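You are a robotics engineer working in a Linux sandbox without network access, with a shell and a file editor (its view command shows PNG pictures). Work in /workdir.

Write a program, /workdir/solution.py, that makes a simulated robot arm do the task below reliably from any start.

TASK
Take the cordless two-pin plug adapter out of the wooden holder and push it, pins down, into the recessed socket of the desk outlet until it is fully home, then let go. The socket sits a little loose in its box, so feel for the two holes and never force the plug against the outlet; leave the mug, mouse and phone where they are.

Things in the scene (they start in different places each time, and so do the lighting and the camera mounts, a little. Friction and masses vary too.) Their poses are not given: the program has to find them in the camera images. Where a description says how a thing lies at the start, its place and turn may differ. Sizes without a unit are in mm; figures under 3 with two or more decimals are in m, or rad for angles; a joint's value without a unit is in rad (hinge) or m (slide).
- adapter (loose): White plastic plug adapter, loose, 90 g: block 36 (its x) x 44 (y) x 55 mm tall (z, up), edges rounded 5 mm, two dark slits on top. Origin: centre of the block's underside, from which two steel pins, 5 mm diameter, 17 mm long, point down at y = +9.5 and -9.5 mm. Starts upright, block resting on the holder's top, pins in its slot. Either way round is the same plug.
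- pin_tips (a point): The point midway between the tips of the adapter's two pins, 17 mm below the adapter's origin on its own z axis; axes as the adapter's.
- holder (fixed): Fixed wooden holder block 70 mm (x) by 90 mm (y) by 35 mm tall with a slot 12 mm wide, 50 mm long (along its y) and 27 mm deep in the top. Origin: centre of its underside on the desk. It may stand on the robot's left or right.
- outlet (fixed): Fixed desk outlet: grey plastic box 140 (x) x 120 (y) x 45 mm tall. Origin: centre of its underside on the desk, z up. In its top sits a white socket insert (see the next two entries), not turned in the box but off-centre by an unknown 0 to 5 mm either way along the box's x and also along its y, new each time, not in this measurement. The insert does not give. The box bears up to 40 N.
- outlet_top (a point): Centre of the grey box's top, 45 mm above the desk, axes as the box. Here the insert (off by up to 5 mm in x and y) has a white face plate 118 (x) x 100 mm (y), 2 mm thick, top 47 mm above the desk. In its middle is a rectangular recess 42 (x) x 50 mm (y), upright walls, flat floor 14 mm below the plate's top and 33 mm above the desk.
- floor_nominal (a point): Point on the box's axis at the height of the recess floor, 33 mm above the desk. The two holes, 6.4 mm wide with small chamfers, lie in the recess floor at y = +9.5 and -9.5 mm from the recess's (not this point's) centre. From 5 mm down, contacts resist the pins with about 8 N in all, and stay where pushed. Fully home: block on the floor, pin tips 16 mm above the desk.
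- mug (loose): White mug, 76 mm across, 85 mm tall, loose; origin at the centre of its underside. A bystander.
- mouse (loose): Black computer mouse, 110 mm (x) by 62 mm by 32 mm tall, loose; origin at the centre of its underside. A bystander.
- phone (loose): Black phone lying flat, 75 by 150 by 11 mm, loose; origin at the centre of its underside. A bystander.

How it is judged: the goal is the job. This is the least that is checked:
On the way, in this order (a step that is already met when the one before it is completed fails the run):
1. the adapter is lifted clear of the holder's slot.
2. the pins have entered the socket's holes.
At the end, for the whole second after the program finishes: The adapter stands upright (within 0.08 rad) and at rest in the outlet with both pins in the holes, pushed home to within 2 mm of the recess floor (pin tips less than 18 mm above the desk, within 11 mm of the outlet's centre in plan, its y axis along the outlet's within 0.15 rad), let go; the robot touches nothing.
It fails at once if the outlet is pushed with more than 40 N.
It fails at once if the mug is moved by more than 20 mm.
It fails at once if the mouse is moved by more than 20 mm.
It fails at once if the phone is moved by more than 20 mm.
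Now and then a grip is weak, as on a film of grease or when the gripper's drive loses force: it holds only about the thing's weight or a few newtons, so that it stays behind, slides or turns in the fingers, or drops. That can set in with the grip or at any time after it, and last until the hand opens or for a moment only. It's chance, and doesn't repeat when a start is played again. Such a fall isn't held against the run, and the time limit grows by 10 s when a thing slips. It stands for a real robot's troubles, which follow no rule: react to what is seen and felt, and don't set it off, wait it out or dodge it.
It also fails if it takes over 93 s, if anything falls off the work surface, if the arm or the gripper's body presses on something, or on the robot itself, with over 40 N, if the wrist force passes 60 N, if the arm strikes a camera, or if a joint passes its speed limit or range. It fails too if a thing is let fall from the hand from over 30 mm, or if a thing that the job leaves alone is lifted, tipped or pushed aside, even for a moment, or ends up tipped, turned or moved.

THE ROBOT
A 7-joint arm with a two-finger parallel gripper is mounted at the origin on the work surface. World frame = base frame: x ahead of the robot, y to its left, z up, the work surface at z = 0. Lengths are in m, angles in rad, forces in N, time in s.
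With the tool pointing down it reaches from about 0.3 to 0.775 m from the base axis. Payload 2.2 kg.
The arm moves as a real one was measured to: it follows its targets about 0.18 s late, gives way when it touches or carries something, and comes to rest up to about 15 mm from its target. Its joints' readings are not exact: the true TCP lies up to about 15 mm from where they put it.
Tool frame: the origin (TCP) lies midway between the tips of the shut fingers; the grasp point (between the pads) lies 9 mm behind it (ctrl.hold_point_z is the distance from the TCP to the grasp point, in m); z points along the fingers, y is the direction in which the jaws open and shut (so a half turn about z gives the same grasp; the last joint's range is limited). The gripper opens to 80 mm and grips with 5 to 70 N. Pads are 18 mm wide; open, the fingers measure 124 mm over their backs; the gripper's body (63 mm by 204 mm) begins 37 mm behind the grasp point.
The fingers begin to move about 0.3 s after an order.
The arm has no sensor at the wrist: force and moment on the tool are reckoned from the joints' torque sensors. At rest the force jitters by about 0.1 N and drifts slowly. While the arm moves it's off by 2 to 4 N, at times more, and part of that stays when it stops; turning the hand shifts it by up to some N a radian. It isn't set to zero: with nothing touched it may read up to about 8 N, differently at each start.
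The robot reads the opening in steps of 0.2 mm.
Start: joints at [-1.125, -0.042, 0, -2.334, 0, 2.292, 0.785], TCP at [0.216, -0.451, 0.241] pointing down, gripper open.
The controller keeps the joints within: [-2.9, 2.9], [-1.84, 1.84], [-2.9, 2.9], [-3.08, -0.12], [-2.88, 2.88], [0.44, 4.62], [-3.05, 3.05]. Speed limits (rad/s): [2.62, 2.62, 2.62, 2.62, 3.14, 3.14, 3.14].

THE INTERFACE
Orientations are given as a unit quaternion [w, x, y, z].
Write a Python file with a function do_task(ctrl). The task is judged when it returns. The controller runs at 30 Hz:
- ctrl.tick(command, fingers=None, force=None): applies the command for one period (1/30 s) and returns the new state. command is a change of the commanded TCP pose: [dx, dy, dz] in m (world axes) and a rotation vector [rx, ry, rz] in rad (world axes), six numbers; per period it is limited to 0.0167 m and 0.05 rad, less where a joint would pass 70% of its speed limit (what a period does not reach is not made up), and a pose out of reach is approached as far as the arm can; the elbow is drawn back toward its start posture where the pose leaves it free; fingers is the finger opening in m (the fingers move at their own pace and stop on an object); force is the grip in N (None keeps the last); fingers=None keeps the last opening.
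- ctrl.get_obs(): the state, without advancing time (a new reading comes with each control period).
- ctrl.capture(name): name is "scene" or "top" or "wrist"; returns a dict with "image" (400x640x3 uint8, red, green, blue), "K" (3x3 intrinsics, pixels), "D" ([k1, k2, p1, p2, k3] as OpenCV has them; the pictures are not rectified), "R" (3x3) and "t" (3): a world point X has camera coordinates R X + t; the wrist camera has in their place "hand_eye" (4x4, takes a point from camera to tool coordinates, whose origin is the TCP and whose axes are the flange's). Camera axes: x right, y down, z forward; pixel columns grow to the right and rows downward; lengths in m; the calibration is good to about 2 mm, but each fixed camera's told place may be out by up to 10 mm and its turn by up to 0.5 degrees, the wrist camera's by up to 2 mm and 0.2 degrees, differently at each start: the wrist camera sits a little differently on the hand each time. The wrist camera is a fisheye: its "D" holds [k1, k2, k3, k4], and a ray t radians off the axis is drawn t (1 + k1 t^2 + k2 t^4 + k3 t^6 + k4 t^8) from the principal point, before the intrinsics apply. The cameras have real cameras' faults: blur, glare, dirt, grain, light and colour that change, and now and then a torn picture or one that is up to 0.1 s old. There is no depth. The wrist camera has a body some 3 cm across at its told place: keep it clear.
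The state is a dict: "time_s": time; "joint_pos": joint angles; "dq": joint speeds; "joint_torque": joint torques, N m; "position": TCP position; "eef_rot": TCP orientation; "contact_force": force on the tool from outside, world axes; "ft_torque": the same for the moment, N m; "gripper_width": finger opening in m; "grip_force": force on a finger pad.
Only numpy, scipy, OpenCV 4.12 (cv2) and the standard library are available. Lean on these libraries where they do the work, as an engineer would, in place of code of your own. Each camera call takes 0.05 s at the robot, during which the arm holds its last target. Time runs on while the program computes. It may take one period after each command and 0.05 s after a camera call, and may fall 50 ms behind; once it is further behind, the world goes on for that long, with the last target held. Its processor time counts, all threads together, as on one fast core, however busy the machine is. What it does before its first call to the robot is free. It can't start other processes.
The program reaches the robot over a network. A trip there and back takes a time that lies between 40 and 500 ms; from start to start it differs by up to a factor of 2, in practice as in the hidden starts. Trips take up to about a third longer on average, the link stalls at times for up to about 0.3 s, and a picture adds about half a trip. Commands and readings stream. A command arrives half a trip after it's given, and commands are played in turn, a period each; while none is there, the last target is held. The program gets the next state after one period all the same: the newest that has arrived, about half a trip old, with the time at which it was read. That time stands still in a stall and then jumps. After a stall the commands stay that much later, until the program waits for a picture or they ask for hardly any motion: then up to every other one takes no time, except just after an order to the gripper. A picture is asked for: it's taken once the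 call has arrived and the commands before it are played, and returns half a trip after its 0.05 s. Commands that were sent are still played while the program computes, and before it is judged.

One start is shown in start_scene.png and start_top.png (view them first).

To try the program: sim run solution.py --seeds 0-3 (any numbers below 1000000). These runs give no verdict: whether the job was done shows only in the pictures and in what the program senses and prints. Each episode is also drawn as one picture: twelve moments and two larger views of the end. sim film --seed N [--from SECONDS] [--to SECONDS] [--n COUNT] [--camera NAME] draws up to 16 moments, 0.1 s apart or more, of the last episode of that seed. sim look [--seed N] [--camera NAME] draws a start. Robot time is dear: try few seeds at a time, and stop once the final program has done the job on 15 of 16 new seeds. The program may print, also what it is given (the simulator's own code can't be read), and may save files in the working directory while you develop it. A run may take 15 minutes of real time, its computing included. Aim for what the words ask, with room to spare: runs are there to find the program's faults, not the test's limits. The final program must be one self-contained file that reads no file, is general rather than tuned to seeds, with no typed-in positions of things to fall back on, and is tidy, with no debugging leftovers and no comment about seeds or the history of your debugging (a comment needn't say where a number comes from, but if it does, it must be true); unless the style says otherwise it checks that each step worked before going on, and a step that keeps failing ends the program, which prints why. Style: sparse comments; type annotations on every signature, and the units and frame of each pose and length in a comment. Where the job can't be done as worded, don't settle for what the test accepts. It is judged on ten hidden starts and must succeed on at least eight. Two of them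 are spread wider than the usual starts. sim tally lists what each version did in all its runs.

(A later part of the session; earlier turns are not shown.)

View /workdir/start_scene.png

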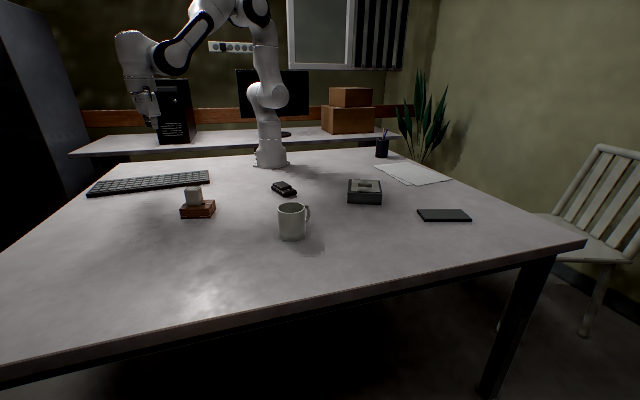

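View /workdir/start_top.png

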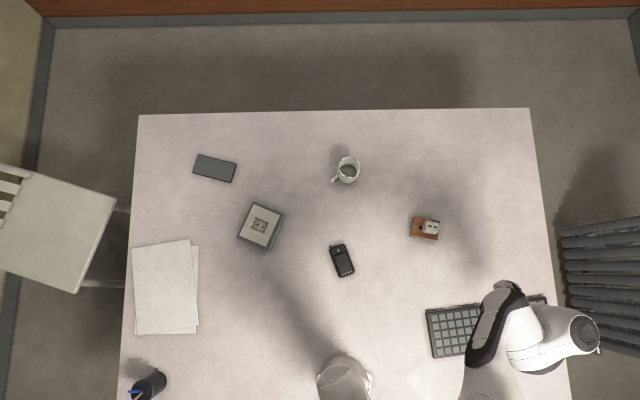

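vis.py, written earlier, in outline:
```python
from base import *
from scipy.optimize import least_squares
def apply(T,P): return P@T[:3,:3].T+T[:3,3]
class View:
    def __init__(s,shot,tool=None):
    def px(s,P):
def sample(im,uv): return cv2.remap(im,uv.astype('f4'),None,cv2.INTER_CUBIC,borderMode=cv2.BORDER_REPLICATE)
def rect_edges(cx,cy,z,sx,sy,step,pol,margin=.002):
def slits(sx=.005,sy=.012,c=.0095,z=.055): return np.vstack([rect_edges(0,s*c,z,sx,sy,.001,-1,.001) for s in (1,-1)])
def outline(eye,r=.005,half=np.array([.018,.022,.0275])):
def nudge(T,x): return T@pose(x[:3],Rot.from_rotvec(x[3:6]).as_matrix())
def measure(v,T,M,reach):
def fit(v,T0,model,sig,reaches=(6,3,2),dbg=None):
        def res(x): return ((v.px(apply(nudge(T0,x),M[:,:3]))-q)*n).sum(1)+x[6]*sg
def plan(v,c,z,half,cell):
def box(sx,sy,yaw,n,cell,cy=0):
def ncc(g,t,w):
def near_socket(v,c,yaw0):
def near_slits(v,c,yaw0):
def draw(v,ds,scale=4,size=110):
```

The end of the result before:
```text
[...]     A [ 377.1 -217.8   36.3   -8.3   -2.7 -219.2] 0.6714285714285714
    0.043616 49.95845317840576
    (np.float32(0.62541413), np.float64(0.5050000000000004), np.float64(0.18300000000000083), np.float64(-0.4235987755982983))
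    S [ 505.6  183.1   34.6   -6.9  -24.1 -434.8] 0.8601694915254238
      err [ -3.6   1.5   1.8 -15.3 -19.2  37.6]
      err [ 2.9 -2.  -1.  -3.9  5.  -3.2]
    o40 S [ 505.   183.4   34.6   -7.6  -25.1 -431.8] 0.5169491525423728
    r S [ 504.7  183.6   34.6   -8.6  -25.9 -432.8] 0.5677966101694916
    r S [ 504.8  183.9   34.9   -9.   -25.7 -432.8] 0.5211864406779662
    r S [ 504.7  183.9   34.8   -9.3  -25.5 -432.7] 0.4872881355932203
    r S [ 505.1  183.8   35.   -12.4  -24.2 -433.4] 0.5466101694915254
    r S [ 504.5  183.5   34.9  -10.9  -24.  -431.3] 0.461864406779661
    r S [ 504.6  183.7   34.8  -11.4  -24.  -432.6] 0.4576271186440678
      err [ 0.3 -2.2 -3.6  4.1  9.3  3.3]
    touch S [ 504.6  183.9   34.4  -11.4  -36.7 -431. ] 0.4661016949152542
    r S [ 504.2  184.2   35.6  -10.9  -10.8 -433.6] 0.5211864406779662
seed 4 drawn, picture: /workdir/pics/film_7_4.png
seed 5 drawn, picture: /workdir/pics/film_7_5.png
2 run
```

```bash
cd /workdir; cat > plot.py <<'E'
import cv2,numpy as np
def plot(panels,t,fn,W=1400,H=190):
    out=[]
    for name,Y in panels:
        Y=np.array(Y,float).reshape(len(t),-1);im=np.full((H,W,3),255,'u1');lo,hi=np.nanmin(Y),np.nanmax(Y);hi=max(hi,lo+1e-6)
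        X=(50+(t-t[0])/(t[-1]-t[0])*(W-60))
        st=max(1,int((t[-1]-t[0])/25))
        for s in range(int(t[0])+1,int(t[-1])+1,st):
            x=int(50+(s-t[0])/(t[-1]-t[0])*(W-60));cv2.line(im,(x,0),(x,H),(225,225,225));cv2.putText(im,str(s),(x,H-2),0,.35,(0,0,0))
        for y in np.linspace(lo,hi,5):
            p=int(H-14-(y-lo)/(hi-lo)*(H-28));cv2.line(im,(50,p),(W,p),(225,225,225));cv2.putText(im,f'{y:.1f}',(2,p+3),0,.35,(0,0,0))
        for k in range(Y.shape[1]):
            cv2.polylines(im,[np.c_[X,H-14-(Y[:,k]-lo)/(hi-lo)*(H-28)].astype('i4')],0,[(0,0,255),(0,160,0),(255,0,0),(0,0,0)][k%4],1,cv2.LINE_AA)
        cv2.putText(im,name,(60,12),0,.45,(0,0,0));out.append(im)
    cv2.imwrite(fn,np.vstack(out))
E
cat > t3.py <<'E'
from vis import *
from plot import plot
import pickle,glob
rows=[]
for j,f in enumerate(sorted(glob.glob('d/b_*.pkl'))):
    d=pickle.load(open(f,'rb'));L=d['log']
    print(f,[(round(o['time_s'],1),round(o['grip_force'],1),round(o['gripper_width']*1e3,1)) for c,o in L[200:520:12]])
    L=L[d['marks'][0]-120:]
    t=np.array([o['time_s'] for c,o in L]);C=np.array([c[:3,3] for c,o in L])*1e3;P=np.array([o['position'] for c,o in L])*1e3
    r=np.array([(Rot.from_quat(o['eef_rot'],scalar_first=True)).as_matrix()@down(0).T for c,o in L]);r=Rot.from_matrix(r@r[120].T).as_rotvec()*1e3
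    plot([('xyz'[k],np.c_[C[:,k],P[:,k]][:].clip(P[120,k]-25,P[120,k]+25)) for k in range(3)]+[('rot',r.clip(-30,30)),('F',[o['contact_force'] for c,o in L]),('M*10',[o['ft_torque']*10 for c,o in L])],t,f'm{j}.png')
    S={s['name']:s for s in d['shots']}
    g=lambda x:((x[60:400,130:470,::-1]/255.)**.5*280).clip(0,255).astype('u1')
    rows.append(np.hstack([g(S[n]['image']) for n in ('closed','lift','o40','touch')]))
cv2.imwrite('m.png',np.vstack(rows))
E
python3 t3.py
```

View /workdir/m.png

View /workdir/m0.png

View /workdir/m1.png

```text
d/b_1799215558.23.pkl [(8.8, 50.0, 43.6), (9.7, 50.0, 43.6), (10.1, 50.0, 43.6), (10.4, 50.0, 43.6), (10.9, 50.0, 43.6), (11.3, 50.0, 43.6), (12.0, 50.0, 43.6), (12.4, 50.0, 43.6), (12.8, 50.0, 43.6), (13.2, 50.0, 43.6), (13.6, 50.0, 43.6), (14.0, 50.0, 43.6), (14.4, 50.0, 43.6), (15.2, 50.0, 43.6), (15.6, 50.0, 43.6), (16.0, 50.0, 43.6), (16.4, 50.0, 43.6), (16.8, 50.0, 43.6), (17.6, 50.0, 43.6), (18.0, 50.0, 43.6), (18.4, 50.0, 43.6), (18.8, 50.0, 43.6), (19.6, 50.0, 43.6), (20.0, 50.0, 43.6), (20.4, 50.0, 43.6), (20.8, 50.0, 43.6), (21.2, 50.0, 43.6)]
d/b_1799215584.04.pkl [(8.3, 0.0, 80.5), (8.7, 0.0, 80.5), (9.1, 0.0, 80.5), (9.5, 0.0, 80.5), (10.3, 0.0, 80.5), (10.7, 0.0, 80.5), (11.1, 0.0, 62.4), (11.5, 21.1, 43.8), (12.3, 4.0, 44.1), (12.7, 4.0, 44.1), (13.1, 4.0, 43.8), (13.5, 0.0, 0.5), (13.9, 0.0, 0.5), (14.6, 0.0, 0.5), (15.0, 0.0, 0.5), (15.4, 0.0, 0.5), (15.8, 0.0, 0.5), (16.2, 0.0, 0.5), (16.6, 0.0, 0.5), (17.0, 0.0, 0.5), (17.8, 0.0, 0.5), (18.2, 0.0, 0.5), (18.6, 0.0, 0.5), (19.0, 0.0, 0.5), (19.4, 0.0, 0.5), (20.2, 0.0, 0.5), (20.6, 0.0, 0.5)]
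```

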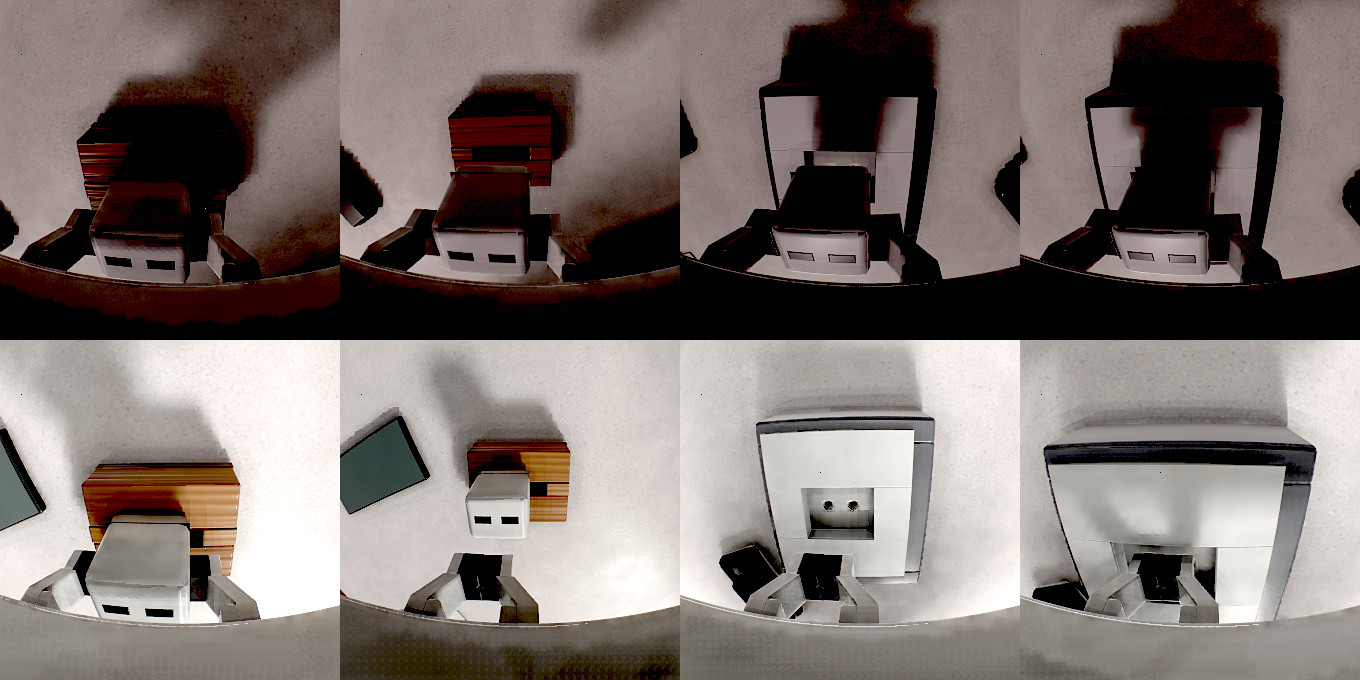

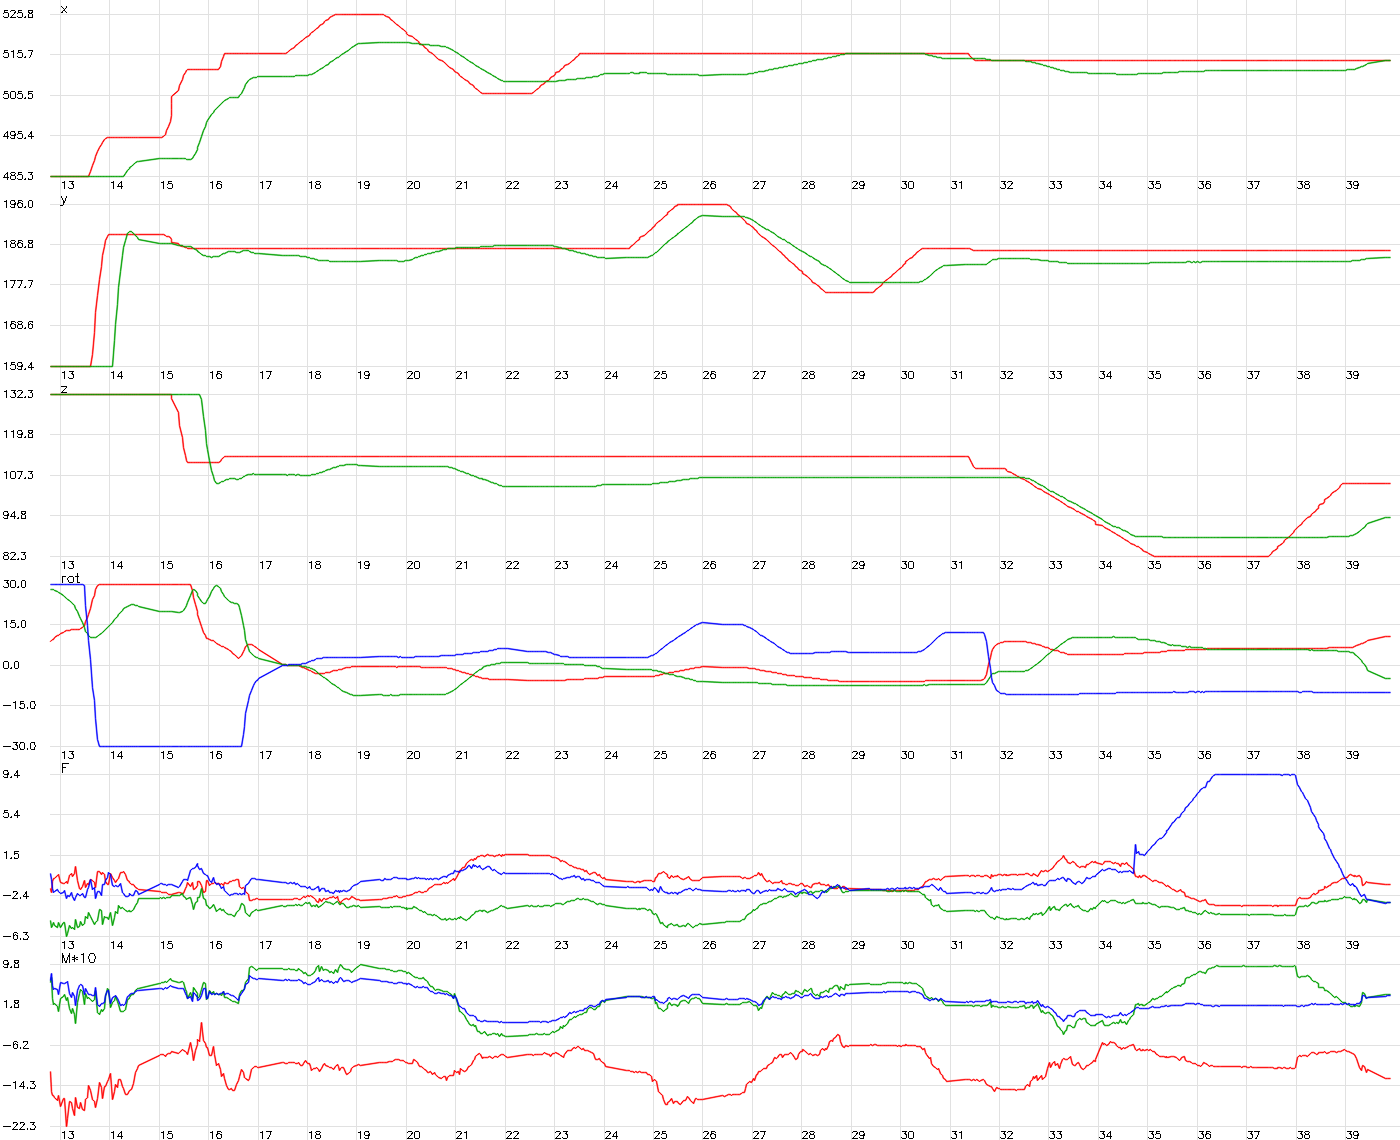

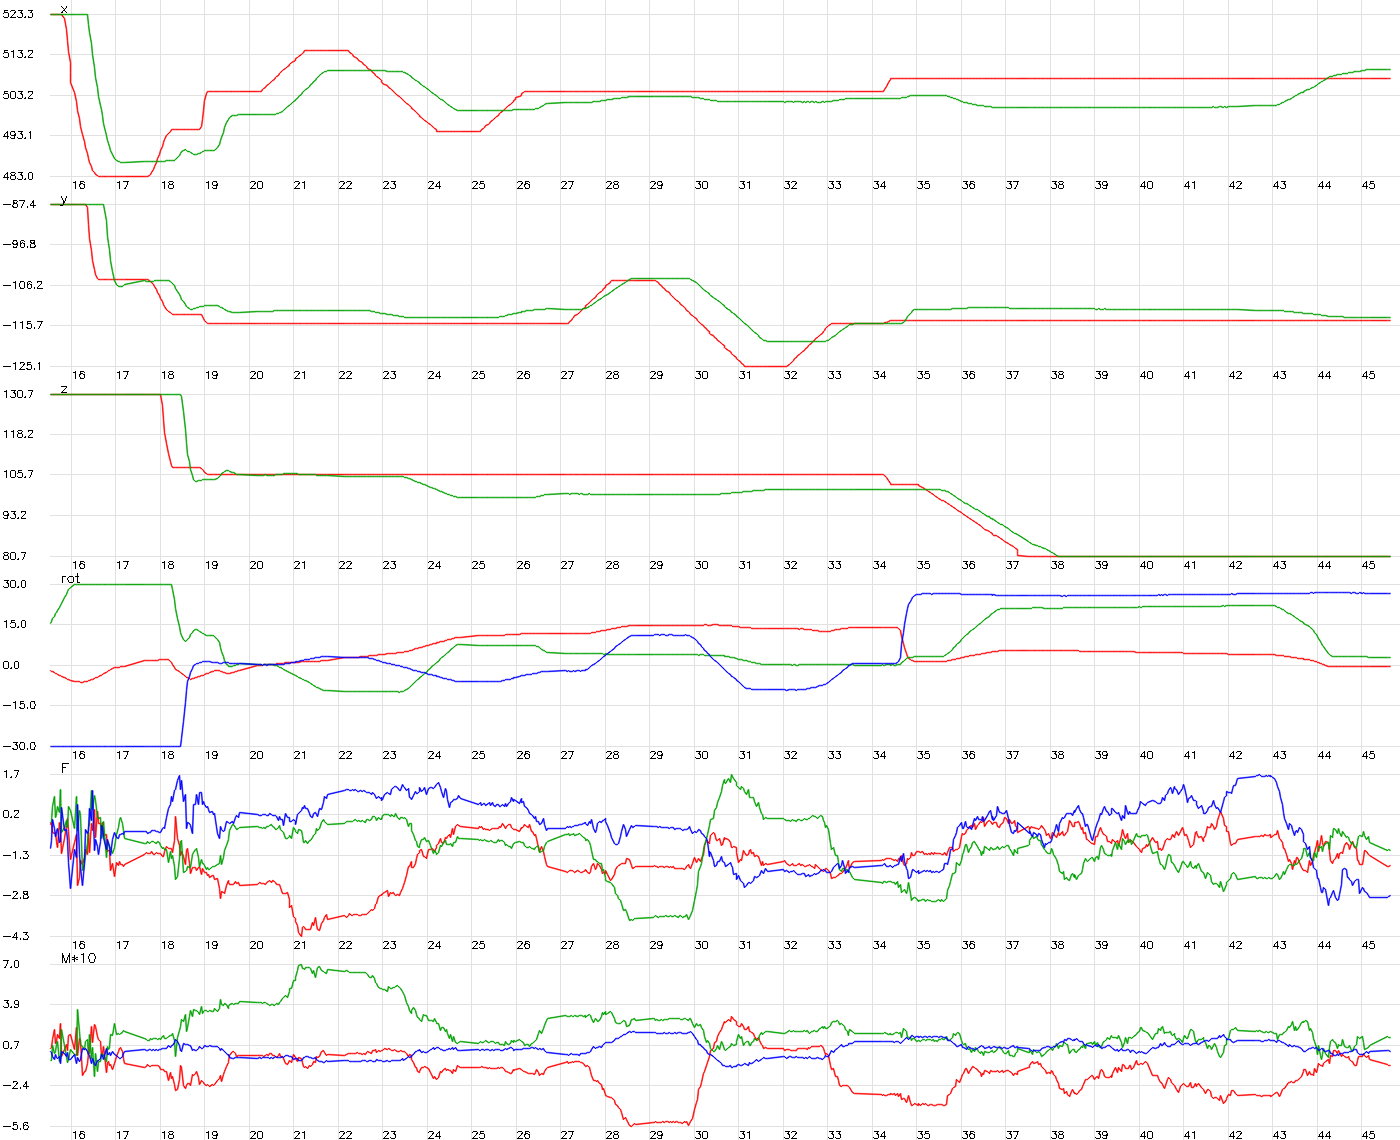

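```bash
cd /workdir; cat > kin.py <<'E'
from vis import *
DH=[(0,.333,0),(0,0,-np.pi/2),(0,.316,np.pi/2),(.0825,0,np.pi/2),(-.0825,.384,-np.pi/2),(0,0,np.pi/2),(.088,0,np.pi/2)]
def fk(q,L=.107+.1122):
    T=np.eye(4);ax=[]
    for (a,d,al),t in zip(DH,q):
        ca,sa,c,s=np.cos(al),np.sin(al),np.cos(t),np.sin(t)
        T=T@np.array([[c,-s,0,a],[s*ca,c*ca,-sa,-sa*d],[s*sa,c*sa,ca,ca*d],[0,0,0,1]]);ax.append(T)
    T=T@pose([0,0,L],rz(-np.pi/4));ax=np.array(ax)
    return T,np.c_[np.cross(ax[:,:3,2],T[:3,3]-ax[:,:3,3]),ax[:,:3,2]].T
def diff(A,B): return np.r_[A[:3,3]-B[:3,3],Rot.from_matrix(A[:3,:3]@B[:3,:3].T).as_rotvec()]
Q0=np.array([-1.125,-0.042,0,-2.334,0,2.292,0.785])
def ik(T,q,g=.5,n=2):
    for i in range(n):
        A,J=fk(q);P=np.linalg.pinv(J);q=q+P@diff(T,A)+g*(np.eye(7)-P@J)@(Q0-q)
    return q
E
cat > t4.py <<'E'
from kin import *
from plot import plot
import pickle,glob
np.set_printoptions(suppress=True,precision=3,linewidth=170)
for j,f in enumerate(sorted(glob.glob('d/b_*.pkl'))):
    d=pickle.load(open(f,'rb'));L=d['log']
    for k in (0,300,600): o=L[k][1];print(o['joint_pos'],diff(fk(o['joint_pos'])[0],pose(o['position'],Rot.from_quat(o['eef_rot'],scalar_first=True).as_matrix()))*1e3)
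    t=np.array([o['time_s'] for c,o in L]);Q=np.array([o['joint_pos'] for c,o in L]);q=Q0;C=[]
    for c,o in L: q=ik(c,q);C.append(q)
    C=np.array(C);print(C[600])
    i0=d['marks'][0]-60
    plot([(str(k+1),np.c_[C[i0:,k]-Q[i0+60,k],Q[i0:,k]-Q[i0+60,k]].clip(-.06,.06)*1e3) for k in range(7)],t[i0:],f'm{j}.png',H=160)
E
python3 t4.py
```

View /workdir/m1.png

```text
[-1.125 -0.042  0.    -2.336  0.     2.292  0.785] [-0.    -0.    -0.     0.    -0.     0.001]
[-0.392 -0.004  0.118 -2.614 -0.027  2.615  0.81 ] [-0.    -0.    -0.    -0.     0.     0.001]
[ 0.348  0.328  0.003 -2.259 -0.078  2.6    1.612] [ 0.    -0.    -0.    -0.     0.     0.001]
[-0.059  0.349  0.404 -2.241 -0.306  2.575  1.764]
[-1.125 -0.042  0.    -2.336 -0.     2.292  0.785] [-0.    -0.    -0.     0.    -0.     0.001]
[ 0.428  0.76   0.034 -1.623 -0.044  2.388  1.671] [ 0.    -0.    -0.    -0.     0.     0.001]
[-0.187  0.275 -0.033 -2.357  0.024  2.659  0.861] [-0.    -0.    -0.    -0.     0.     0.001]
[-0.595  0.269  0.348 -2.379 -0.188  2.65   0.993]
```

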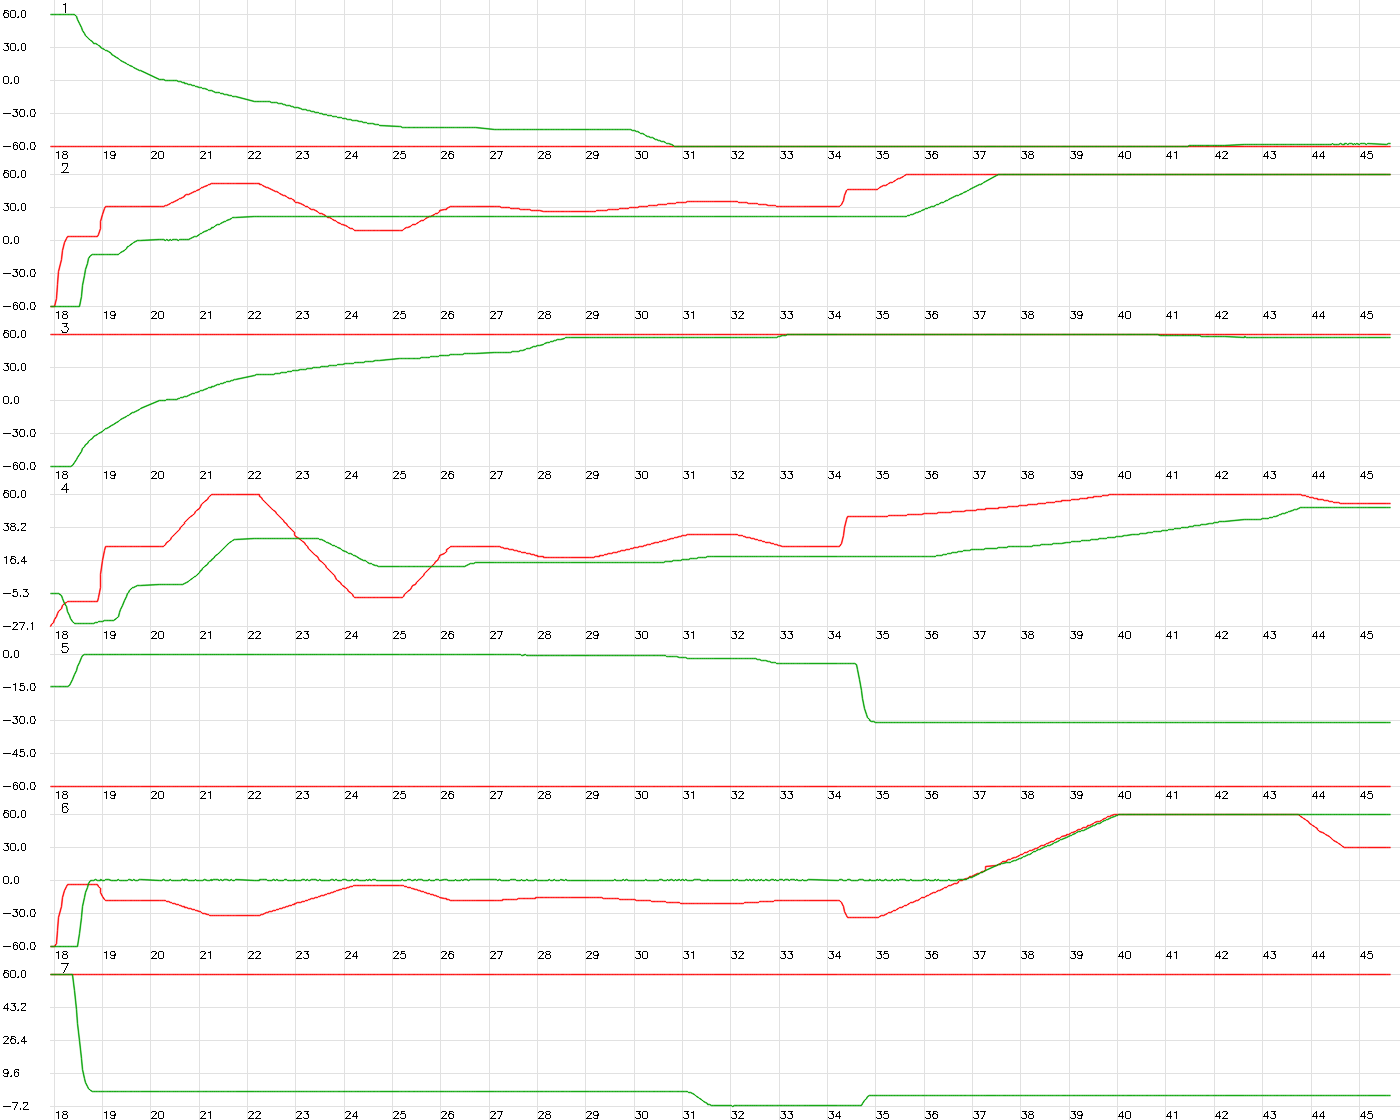

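```bash
cd /workdir; cat > t4.py <<'E'
from kin import *
from plot import plot
import pickle,glob
np.set_printoptions(suppress=True,precision=3,linewidth=170)
def run(L,g):
    q=Q0.copy();C=[]
    for c,o in L:
        A,J=fk(q);P=np.linalg.pinv(J);e=np.zeros(7);e[2]=-q[2]
        q=q+P@diff(c,A)+g*(np.eye(7)-P@J)@e
        A,J=fk(q);q=q+np.linalg.pinv(J)@diff(c,A);C.append(q)
    return np.array(C)
for j,f in enumerate(sorted(glob.glob('d/[b]_*.pkl'))):
    d=pickle.load(open(f,'rb'));L=d['log']
    t=np.array([o['time_s'] for c,o in L]);Q=np.array([o['joint_pos'] for c,o in L])
    best=min((abs(run(L,g)[:-12,2]-Q[12:,2]).mean(),g) for g in (.02,.03,.04,.05,.06,.08));print(best)
    C=run(L,best[1]);E=(C[:-13]-Q[13:])*1e3
    plot([(str(k+1),np.c_[E[:,k].clip(-40,40),np.sign(np.gradient(Q[13:,k])*(abs(np.gradient(Q[13:,k]))>1e-4))*5]) for k in range(7)],t[13:],f'm{j}.png',H=160)
E
python3 t4.py
```

View /workdir/m1.png

View /workdir/m0.png

```text
(np.float64(0.01641014820639745), 0.03)
(np.float64(0.011302888151749286), 0.03)
```

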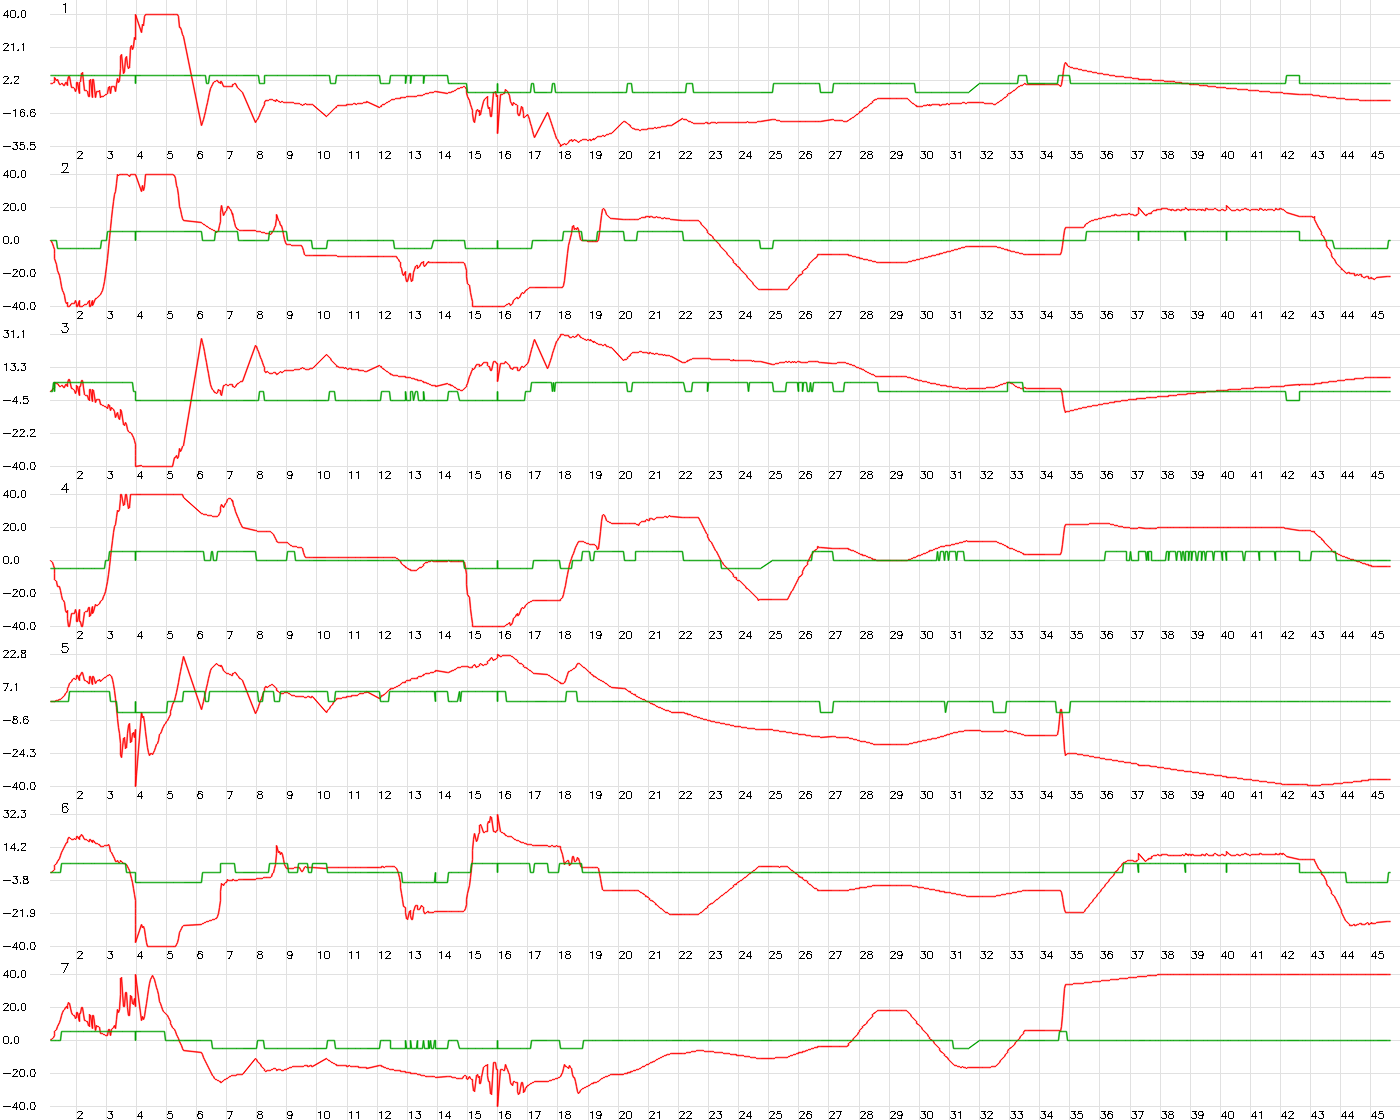

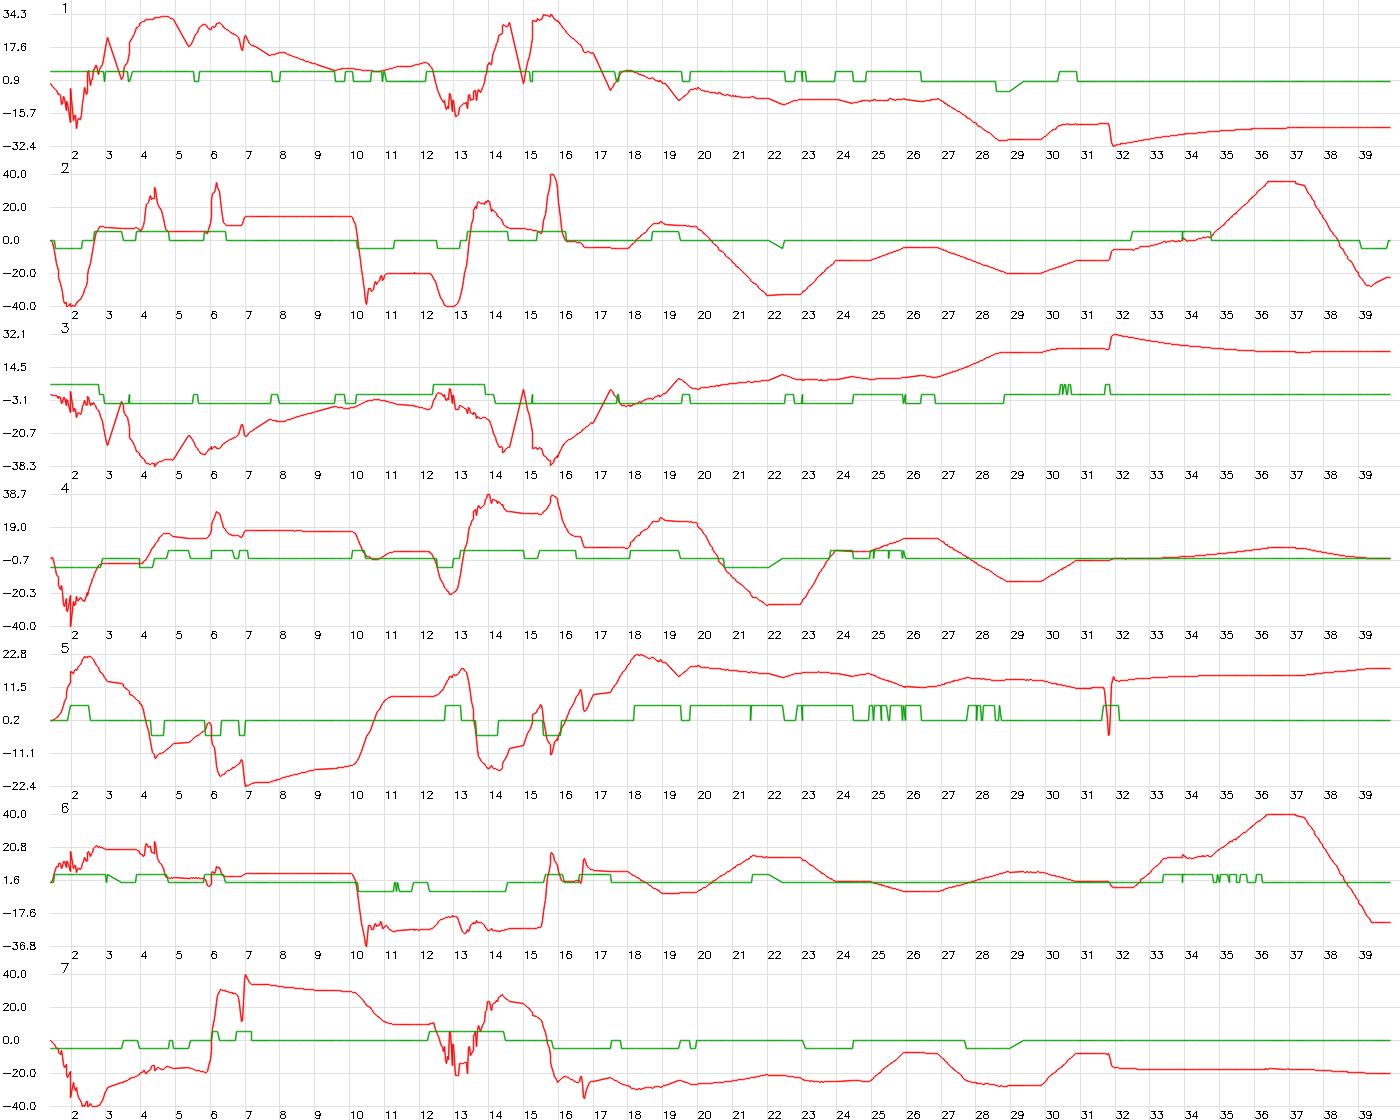

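```bash
cd /workdir; cat > t5.py <<'E'
exec(open('t4.py').read().split('for j,f')[0])
Kx=np.diag([400,400,400,15,15,15.]);Kq=np.diag([40,30,50,25,35,25,10.])
for j,f in enumerate(sorted(glob.glob('d/[b]_*.pkl'))):
    d=pickle.load(open(f,'rb'));L=d['log']
    t=np.array([o['time_s'] for c,o in L]);Q=np.array([o['joint_pos'] for c,o in L])
    C=run(L,.03);n=12;tau=[]
    for c,q in zip(C[:-n],Q[n:]):
        J=fk(q)[1];e=np.linalg.pinv(J)@J@(c-q);tau.append((J.T@Kx@J+Kq)@e)
    tau=np.array(tau);V=np.gradient(Q[n:],axis=0)
    for k in range(7):
        a=tau[(V[:,k]>1e-4)&(V[:,k]<2e-3),k];b=tau[(V[:,k]<-1e-4)&(V[:,k]>-2e-3),k]
        print(k+1,np.percentile(a,[20,50,80]),np.percentile(b,[20,50,80]))
    plot([(str(k+1),np.c_[tau[:,k].clip(-3,3),np.sign(V[:,k]*(abs(V[:,k])>1e-4))*.3]) for k in range(7)],t[n:],f'm{j}.png',H=160)
E
python3 t5.py
```

View /workdir/m1.png

```text
1 [-0.193 -0.129  0.201] [-1.187 -1.178 -1.123]
2 [-0.979 -0.917 -0.72 ] [-3.804 -2.367 -1.937]
3 [0.054 1.147 1.525] [-0.827  0.45   0.72 ]
4 [2.054 2.642 2.729] [-0.471  0.221  0.323]
5 [0.476 0.508 0.602] [-1.025 -0.73  -0.648]
6 [0.764 1.023 1.049] [-0.737 -0.512 -0.12 ]
7 [0.403 0.541 0.602] [-0.445 -0.405 -0.381]
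1 [-0.071 -0.037  0.153] [-0.793 -0.486 -0.431]
2 [-0.187  0.045  0.114] [-2.49  -2.264 -2.072]
3 [-0.347 -0.206  0.167] [0.84  0.876 0.97 ]
4 [1.874 1.964 2.039] [-0.666 -0.526 -0.26 ]
5 [0.198 0.352 0.596] [-0.965 -0.708 -0.653]
6 [0.679 1.007 1.017] [-0.636 -0.611 -0.395]
7 [0.275 0.352 0.428] [-0.384 -0.354 -0.341]
```

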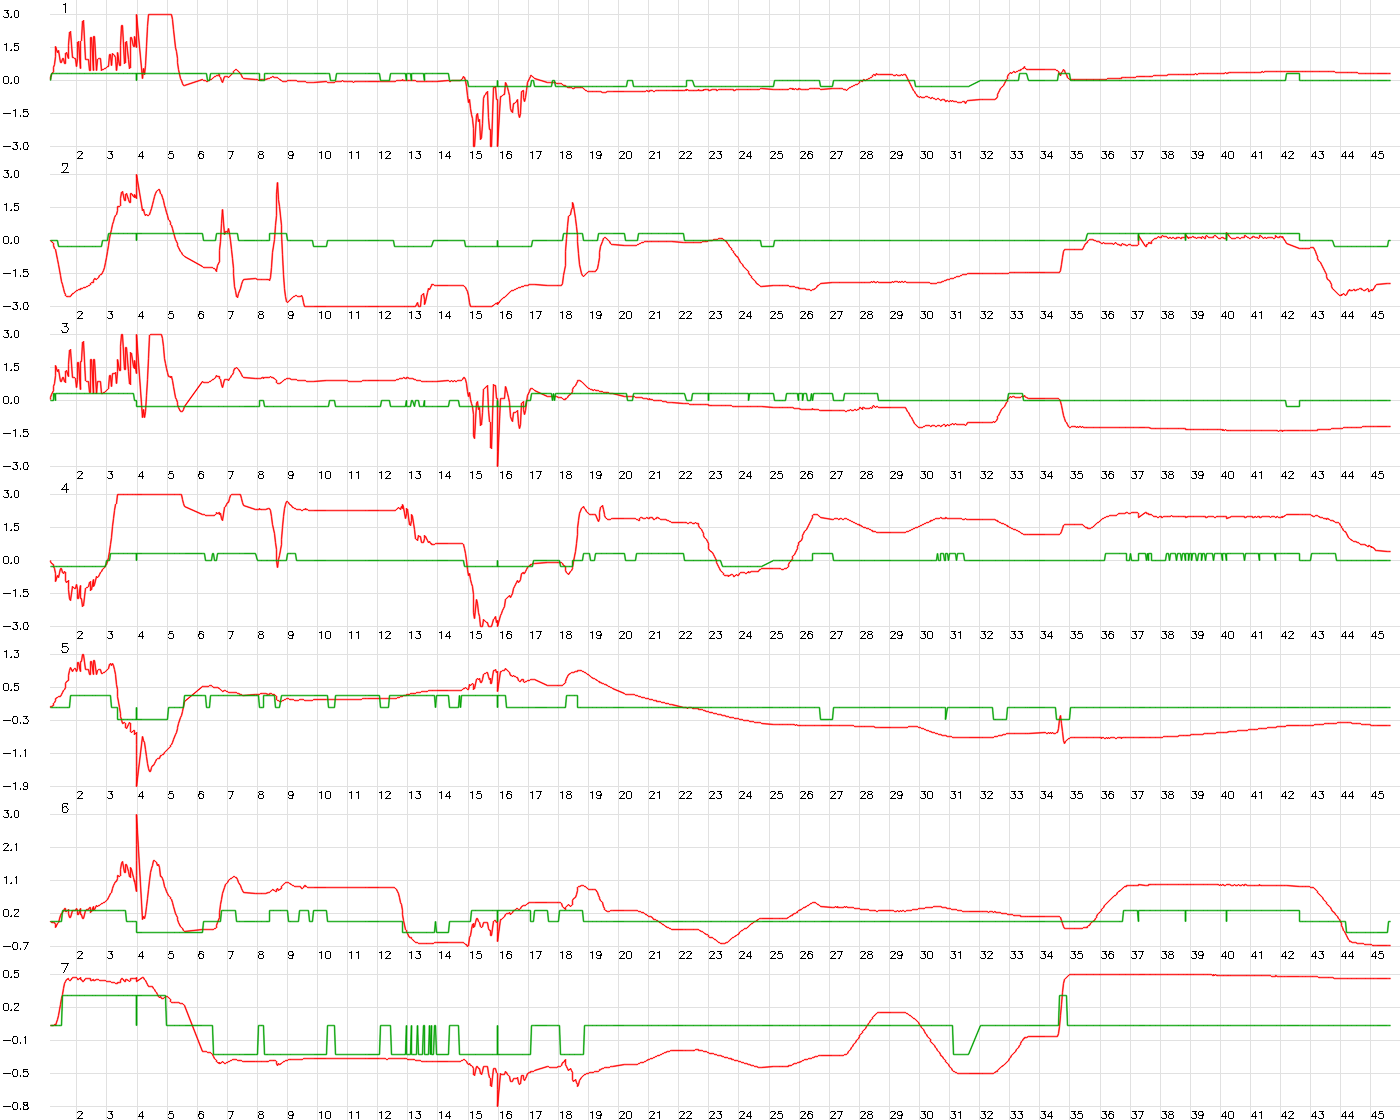

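```bash
cd /workdir; cat > plant.py <<'E'
from kin import *
from collections import deque
Kx=np.diag([400,400,400,15,15,15.]);Kq=np.diag([40,30,50,25,35,25,10.])
Dx=np.diag([37,37,37,2,2,2.]);Dq=np.diag([4,6,5,5,3,2,1.])
F0=np.array([.5,1.1,.55,1.2,.55,.8,.4])
class Plant:
    def __init__(s,T,seed):
        r=s.r=np.random.default_rng(seed);q=Q0.copy();q[0]=np.arctan2(T[1,3],T[0,3])
        for i in range(20): A,J=fk(q);q=q+.5*np.linalg.pinv(J)@diff(T,A)
        q=q+.1*r.normal()*np.linalg.svd(J)[2][-1]
        for i in range(5): A,J=fk(q);q=q+np.linalg.pinv(J)@diff(T,A)
        s.q=q.copy();s.qc=q.copy();s.T=T.copy();s.f=F0*r.uniform(.7,1.3,7);s.b=np.array([0,-1.2,0,.8,0,.2,0])+r.normal(size=7)*[.4,.5,.4,.4,.1,.1,.05]
        s.n=r.integers(7,16);s.buf=deque([q.copy()]*s.n);s.t=0;s.v=np.zeros(7)
    def get_obs(s):
        q=s.buf[0];T=fk(q)[0]
        return dict(time_s=s.t,joint_pos=q,position=T[:3,3],eef_rot=Rot.from_matrix(T[:3,:3]).as_quat(scalar_first=True),contact_force=np.zeros(3),gripper_width=.044,grip_force=50.)
    def tick(s,d,**k):
        s.T=pose(s.T[:3,3]+d[:3],Rot.from_rotvec(d[3:]).as_matrix()@s.T[:3,:3])
        A,J=fk(s.qc);P=np.linalg.pinv(J);e=np.zeros(7);e[2]=-s.qc[2];s.qc=s.qc+P@diff(s.T,A)+.03*(np.eye(7)-P@J)@e
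        J=fk(s.q)[1];K=J.T@Kx@J+Kq;D=J.T@Dx@J+Dq+K*DT;tau=K@(s.qc-s.q)-s.b;v=s.v
        for it in range(25):
            for i in range(7):
                u=tau[i]-D[i]@v+D[i,i]*v[i];v[i]=np.sign(u)*max(abs(u)-s.f[i],0)/D[i,i]
        s.q=s.q+v*DT;s.buf.append(s.q);s.buf.popleft();s.t+=DT
        return s.get_obs()
E
cat > t6.py <<'E'
from plant import *
from multiprocessing import Pool
from plot import plot
def shift(T,x): return pose(T[:3,3]+x[:3],Rot.from_rotvec(x[3:]).as_matrix()@T[:3,:3])
def trial(a):
    seed,(ki,kf,eps,dith,ff,kp)=a
    r=np.random.default_rng(seed+99);G=pose([r.uniform(.4,.62),r.uniform(-.3,.3),.11],down(r.uniform(-.4,.4)))
    S=shift(G,np.r_[r.normal(size=2)*.01,.03,r.normal(size=3)*.02]);p=Plant(S,seed);arm=Arm(p);arm.wait(.5)
    I=diff(arm.cmd,arm.T())*0;E=[];hist=[S]*20;L=12;c=np.zeros(6)
    tip=pose([0,0,.046],np.eye(3))
    for k in range(210):
        t=k*DT;u=min(t/1,1);u=u*u*(3-2*u);ref=shift(S,diff(G,S)*u);ref[2,3]-=.010*np.clip(t-4,0,3)
        hist.append(ref);e=diff(hist[-L],arm.T());J=fk(arm.o['joint_pos'])[1];P=np.linalg.pinv(J)
        C=J@np.linalg.inv(J.T@Kx@J+Kq)
        I+=ki*DT*np.clip(e,-np.r_[[.006]*3,[.03]*3],np.r_[[.006]*3,[.03]*3])
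        dq=P@(e+ff*diff(ref,hist[-4])*10)
        sc=np.array([1,1,1,1,2,2,4])
        c+=.5*(C@(F0*(kf*np.clip(dq/eps/sc,-1,1)))-c)
        arm.step(shift(ref,I+c+kp*e+C@(F0*dith*np.sin(2*np.pi*k/6))))
        E.append(diff(fk(p.q)[0]@tip,ref@tip))
    return np.array(E)*1e3
if __name__=='__main__':
  with Pool(4) as P:
    for cfg in [(1,0,1,0,0,0),(1.5,0,1,0,0,.3),(1,.5,.002,0,0,0),(1,.7,.002,0,0,0),(1,.7,.004,0,0,0),(1,.7,.004,0,.3,0),(.7,.7,.002,0,.3,0),(1,0,1,1,0,0),(1,0,1,1.5,0,0),(1,0,1,2,0,0),(1,.3,.003,1,0,0)]:
        E=np.array(P.map(trial,[(s,cfg) for s in range(16)]));x=np.hypot(E[...,0],E[...,1])
        print(cfg,' '.join(f'{np.median(x[:,k]):.2f}/{x[:,k].max():.2f}' for k in (60,90,119,150,180,209)),abs(E[:,180,3:]).mean(0).round(0))
E
OMP_NUM_THREADS=1 python3 t6.py
```

```text
(1, 0, 1, 0, 0, 0) 1.37/3.27 0.77/2.46 0.61/2.18 1.09/3.51 1.35/4.14 1.30/4.11 [2. 4. 1.]
(1.5, 0, 1, 0, 0, 0.3) 0.82/4.03 0.65/2.14 0.58/3.85 1.86/3.39 1.71/3.18 1.17/3.32 [2. 4. 1.]
(1, 0.5, 0.002, 0, 0, 0) 0.62/3.64 0.58/2.94 0.65/2.71 0.98/3.47 1.47/2.64 1.07/3.03 [1. 3. 1.]
(1, 0.7, 0.002, 0, 0, 0) 0.92/4.02 0.77/4.21 0.69/2.70 1.00/2.62 0.82/2.33 0.72/3.39 [1. 3. 1.]
(1, 0.7, 0.004, 0, 0, 0) 0.75/3.91 0.79/4.20 0.67/2.47 1.23/2.70 0.91/2.35 1.15/2.87 [1. 3. 1.]
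(1, 0.7, 0.004, 0, 0.3, 0) 0.89/3.66 0.71/3.80 0.51/2.52 0.78/2.36 0.60/1.81 0.53/2.07 [0. 2. 1.]
(0.7, 0.7, 0.002, 0, 0.3, 0) 0.98/3.34 0.87/2.18 0.66/3.44 0.39/2.43 0.40/1.48 0.57/2.08 [1. 2. 1.]
(1, 0, 1, 1, 0, 0) 1.44/4.89 1.78/4.44 1.11/3.89 1.70/2.81 1.24/3.88 0.29/2.15 [1. 3. 1.]
(1, 0, 1, 1.5, 0, 0) 1.61/6.10 1.15/3.14 0.77/1.24 0.99/2.23 0.79/1.36 0.60/0.90 [0. 1. 1.]
(1, 0, 1, 2, 0, 0) 1.49/5.54 1.27/2.98 1.42/1.87 1.54/1.91 1.42/1.72 1.34/1.65 [1. 2. 3.]
(1, 0.3, 0.003, 1, 0, 0) 0.87/4.73 0.72/3.09 0.48/1.75 0.70/1.86 0.53/1.40 0.40/0.71 [0. 1. 0.]
```

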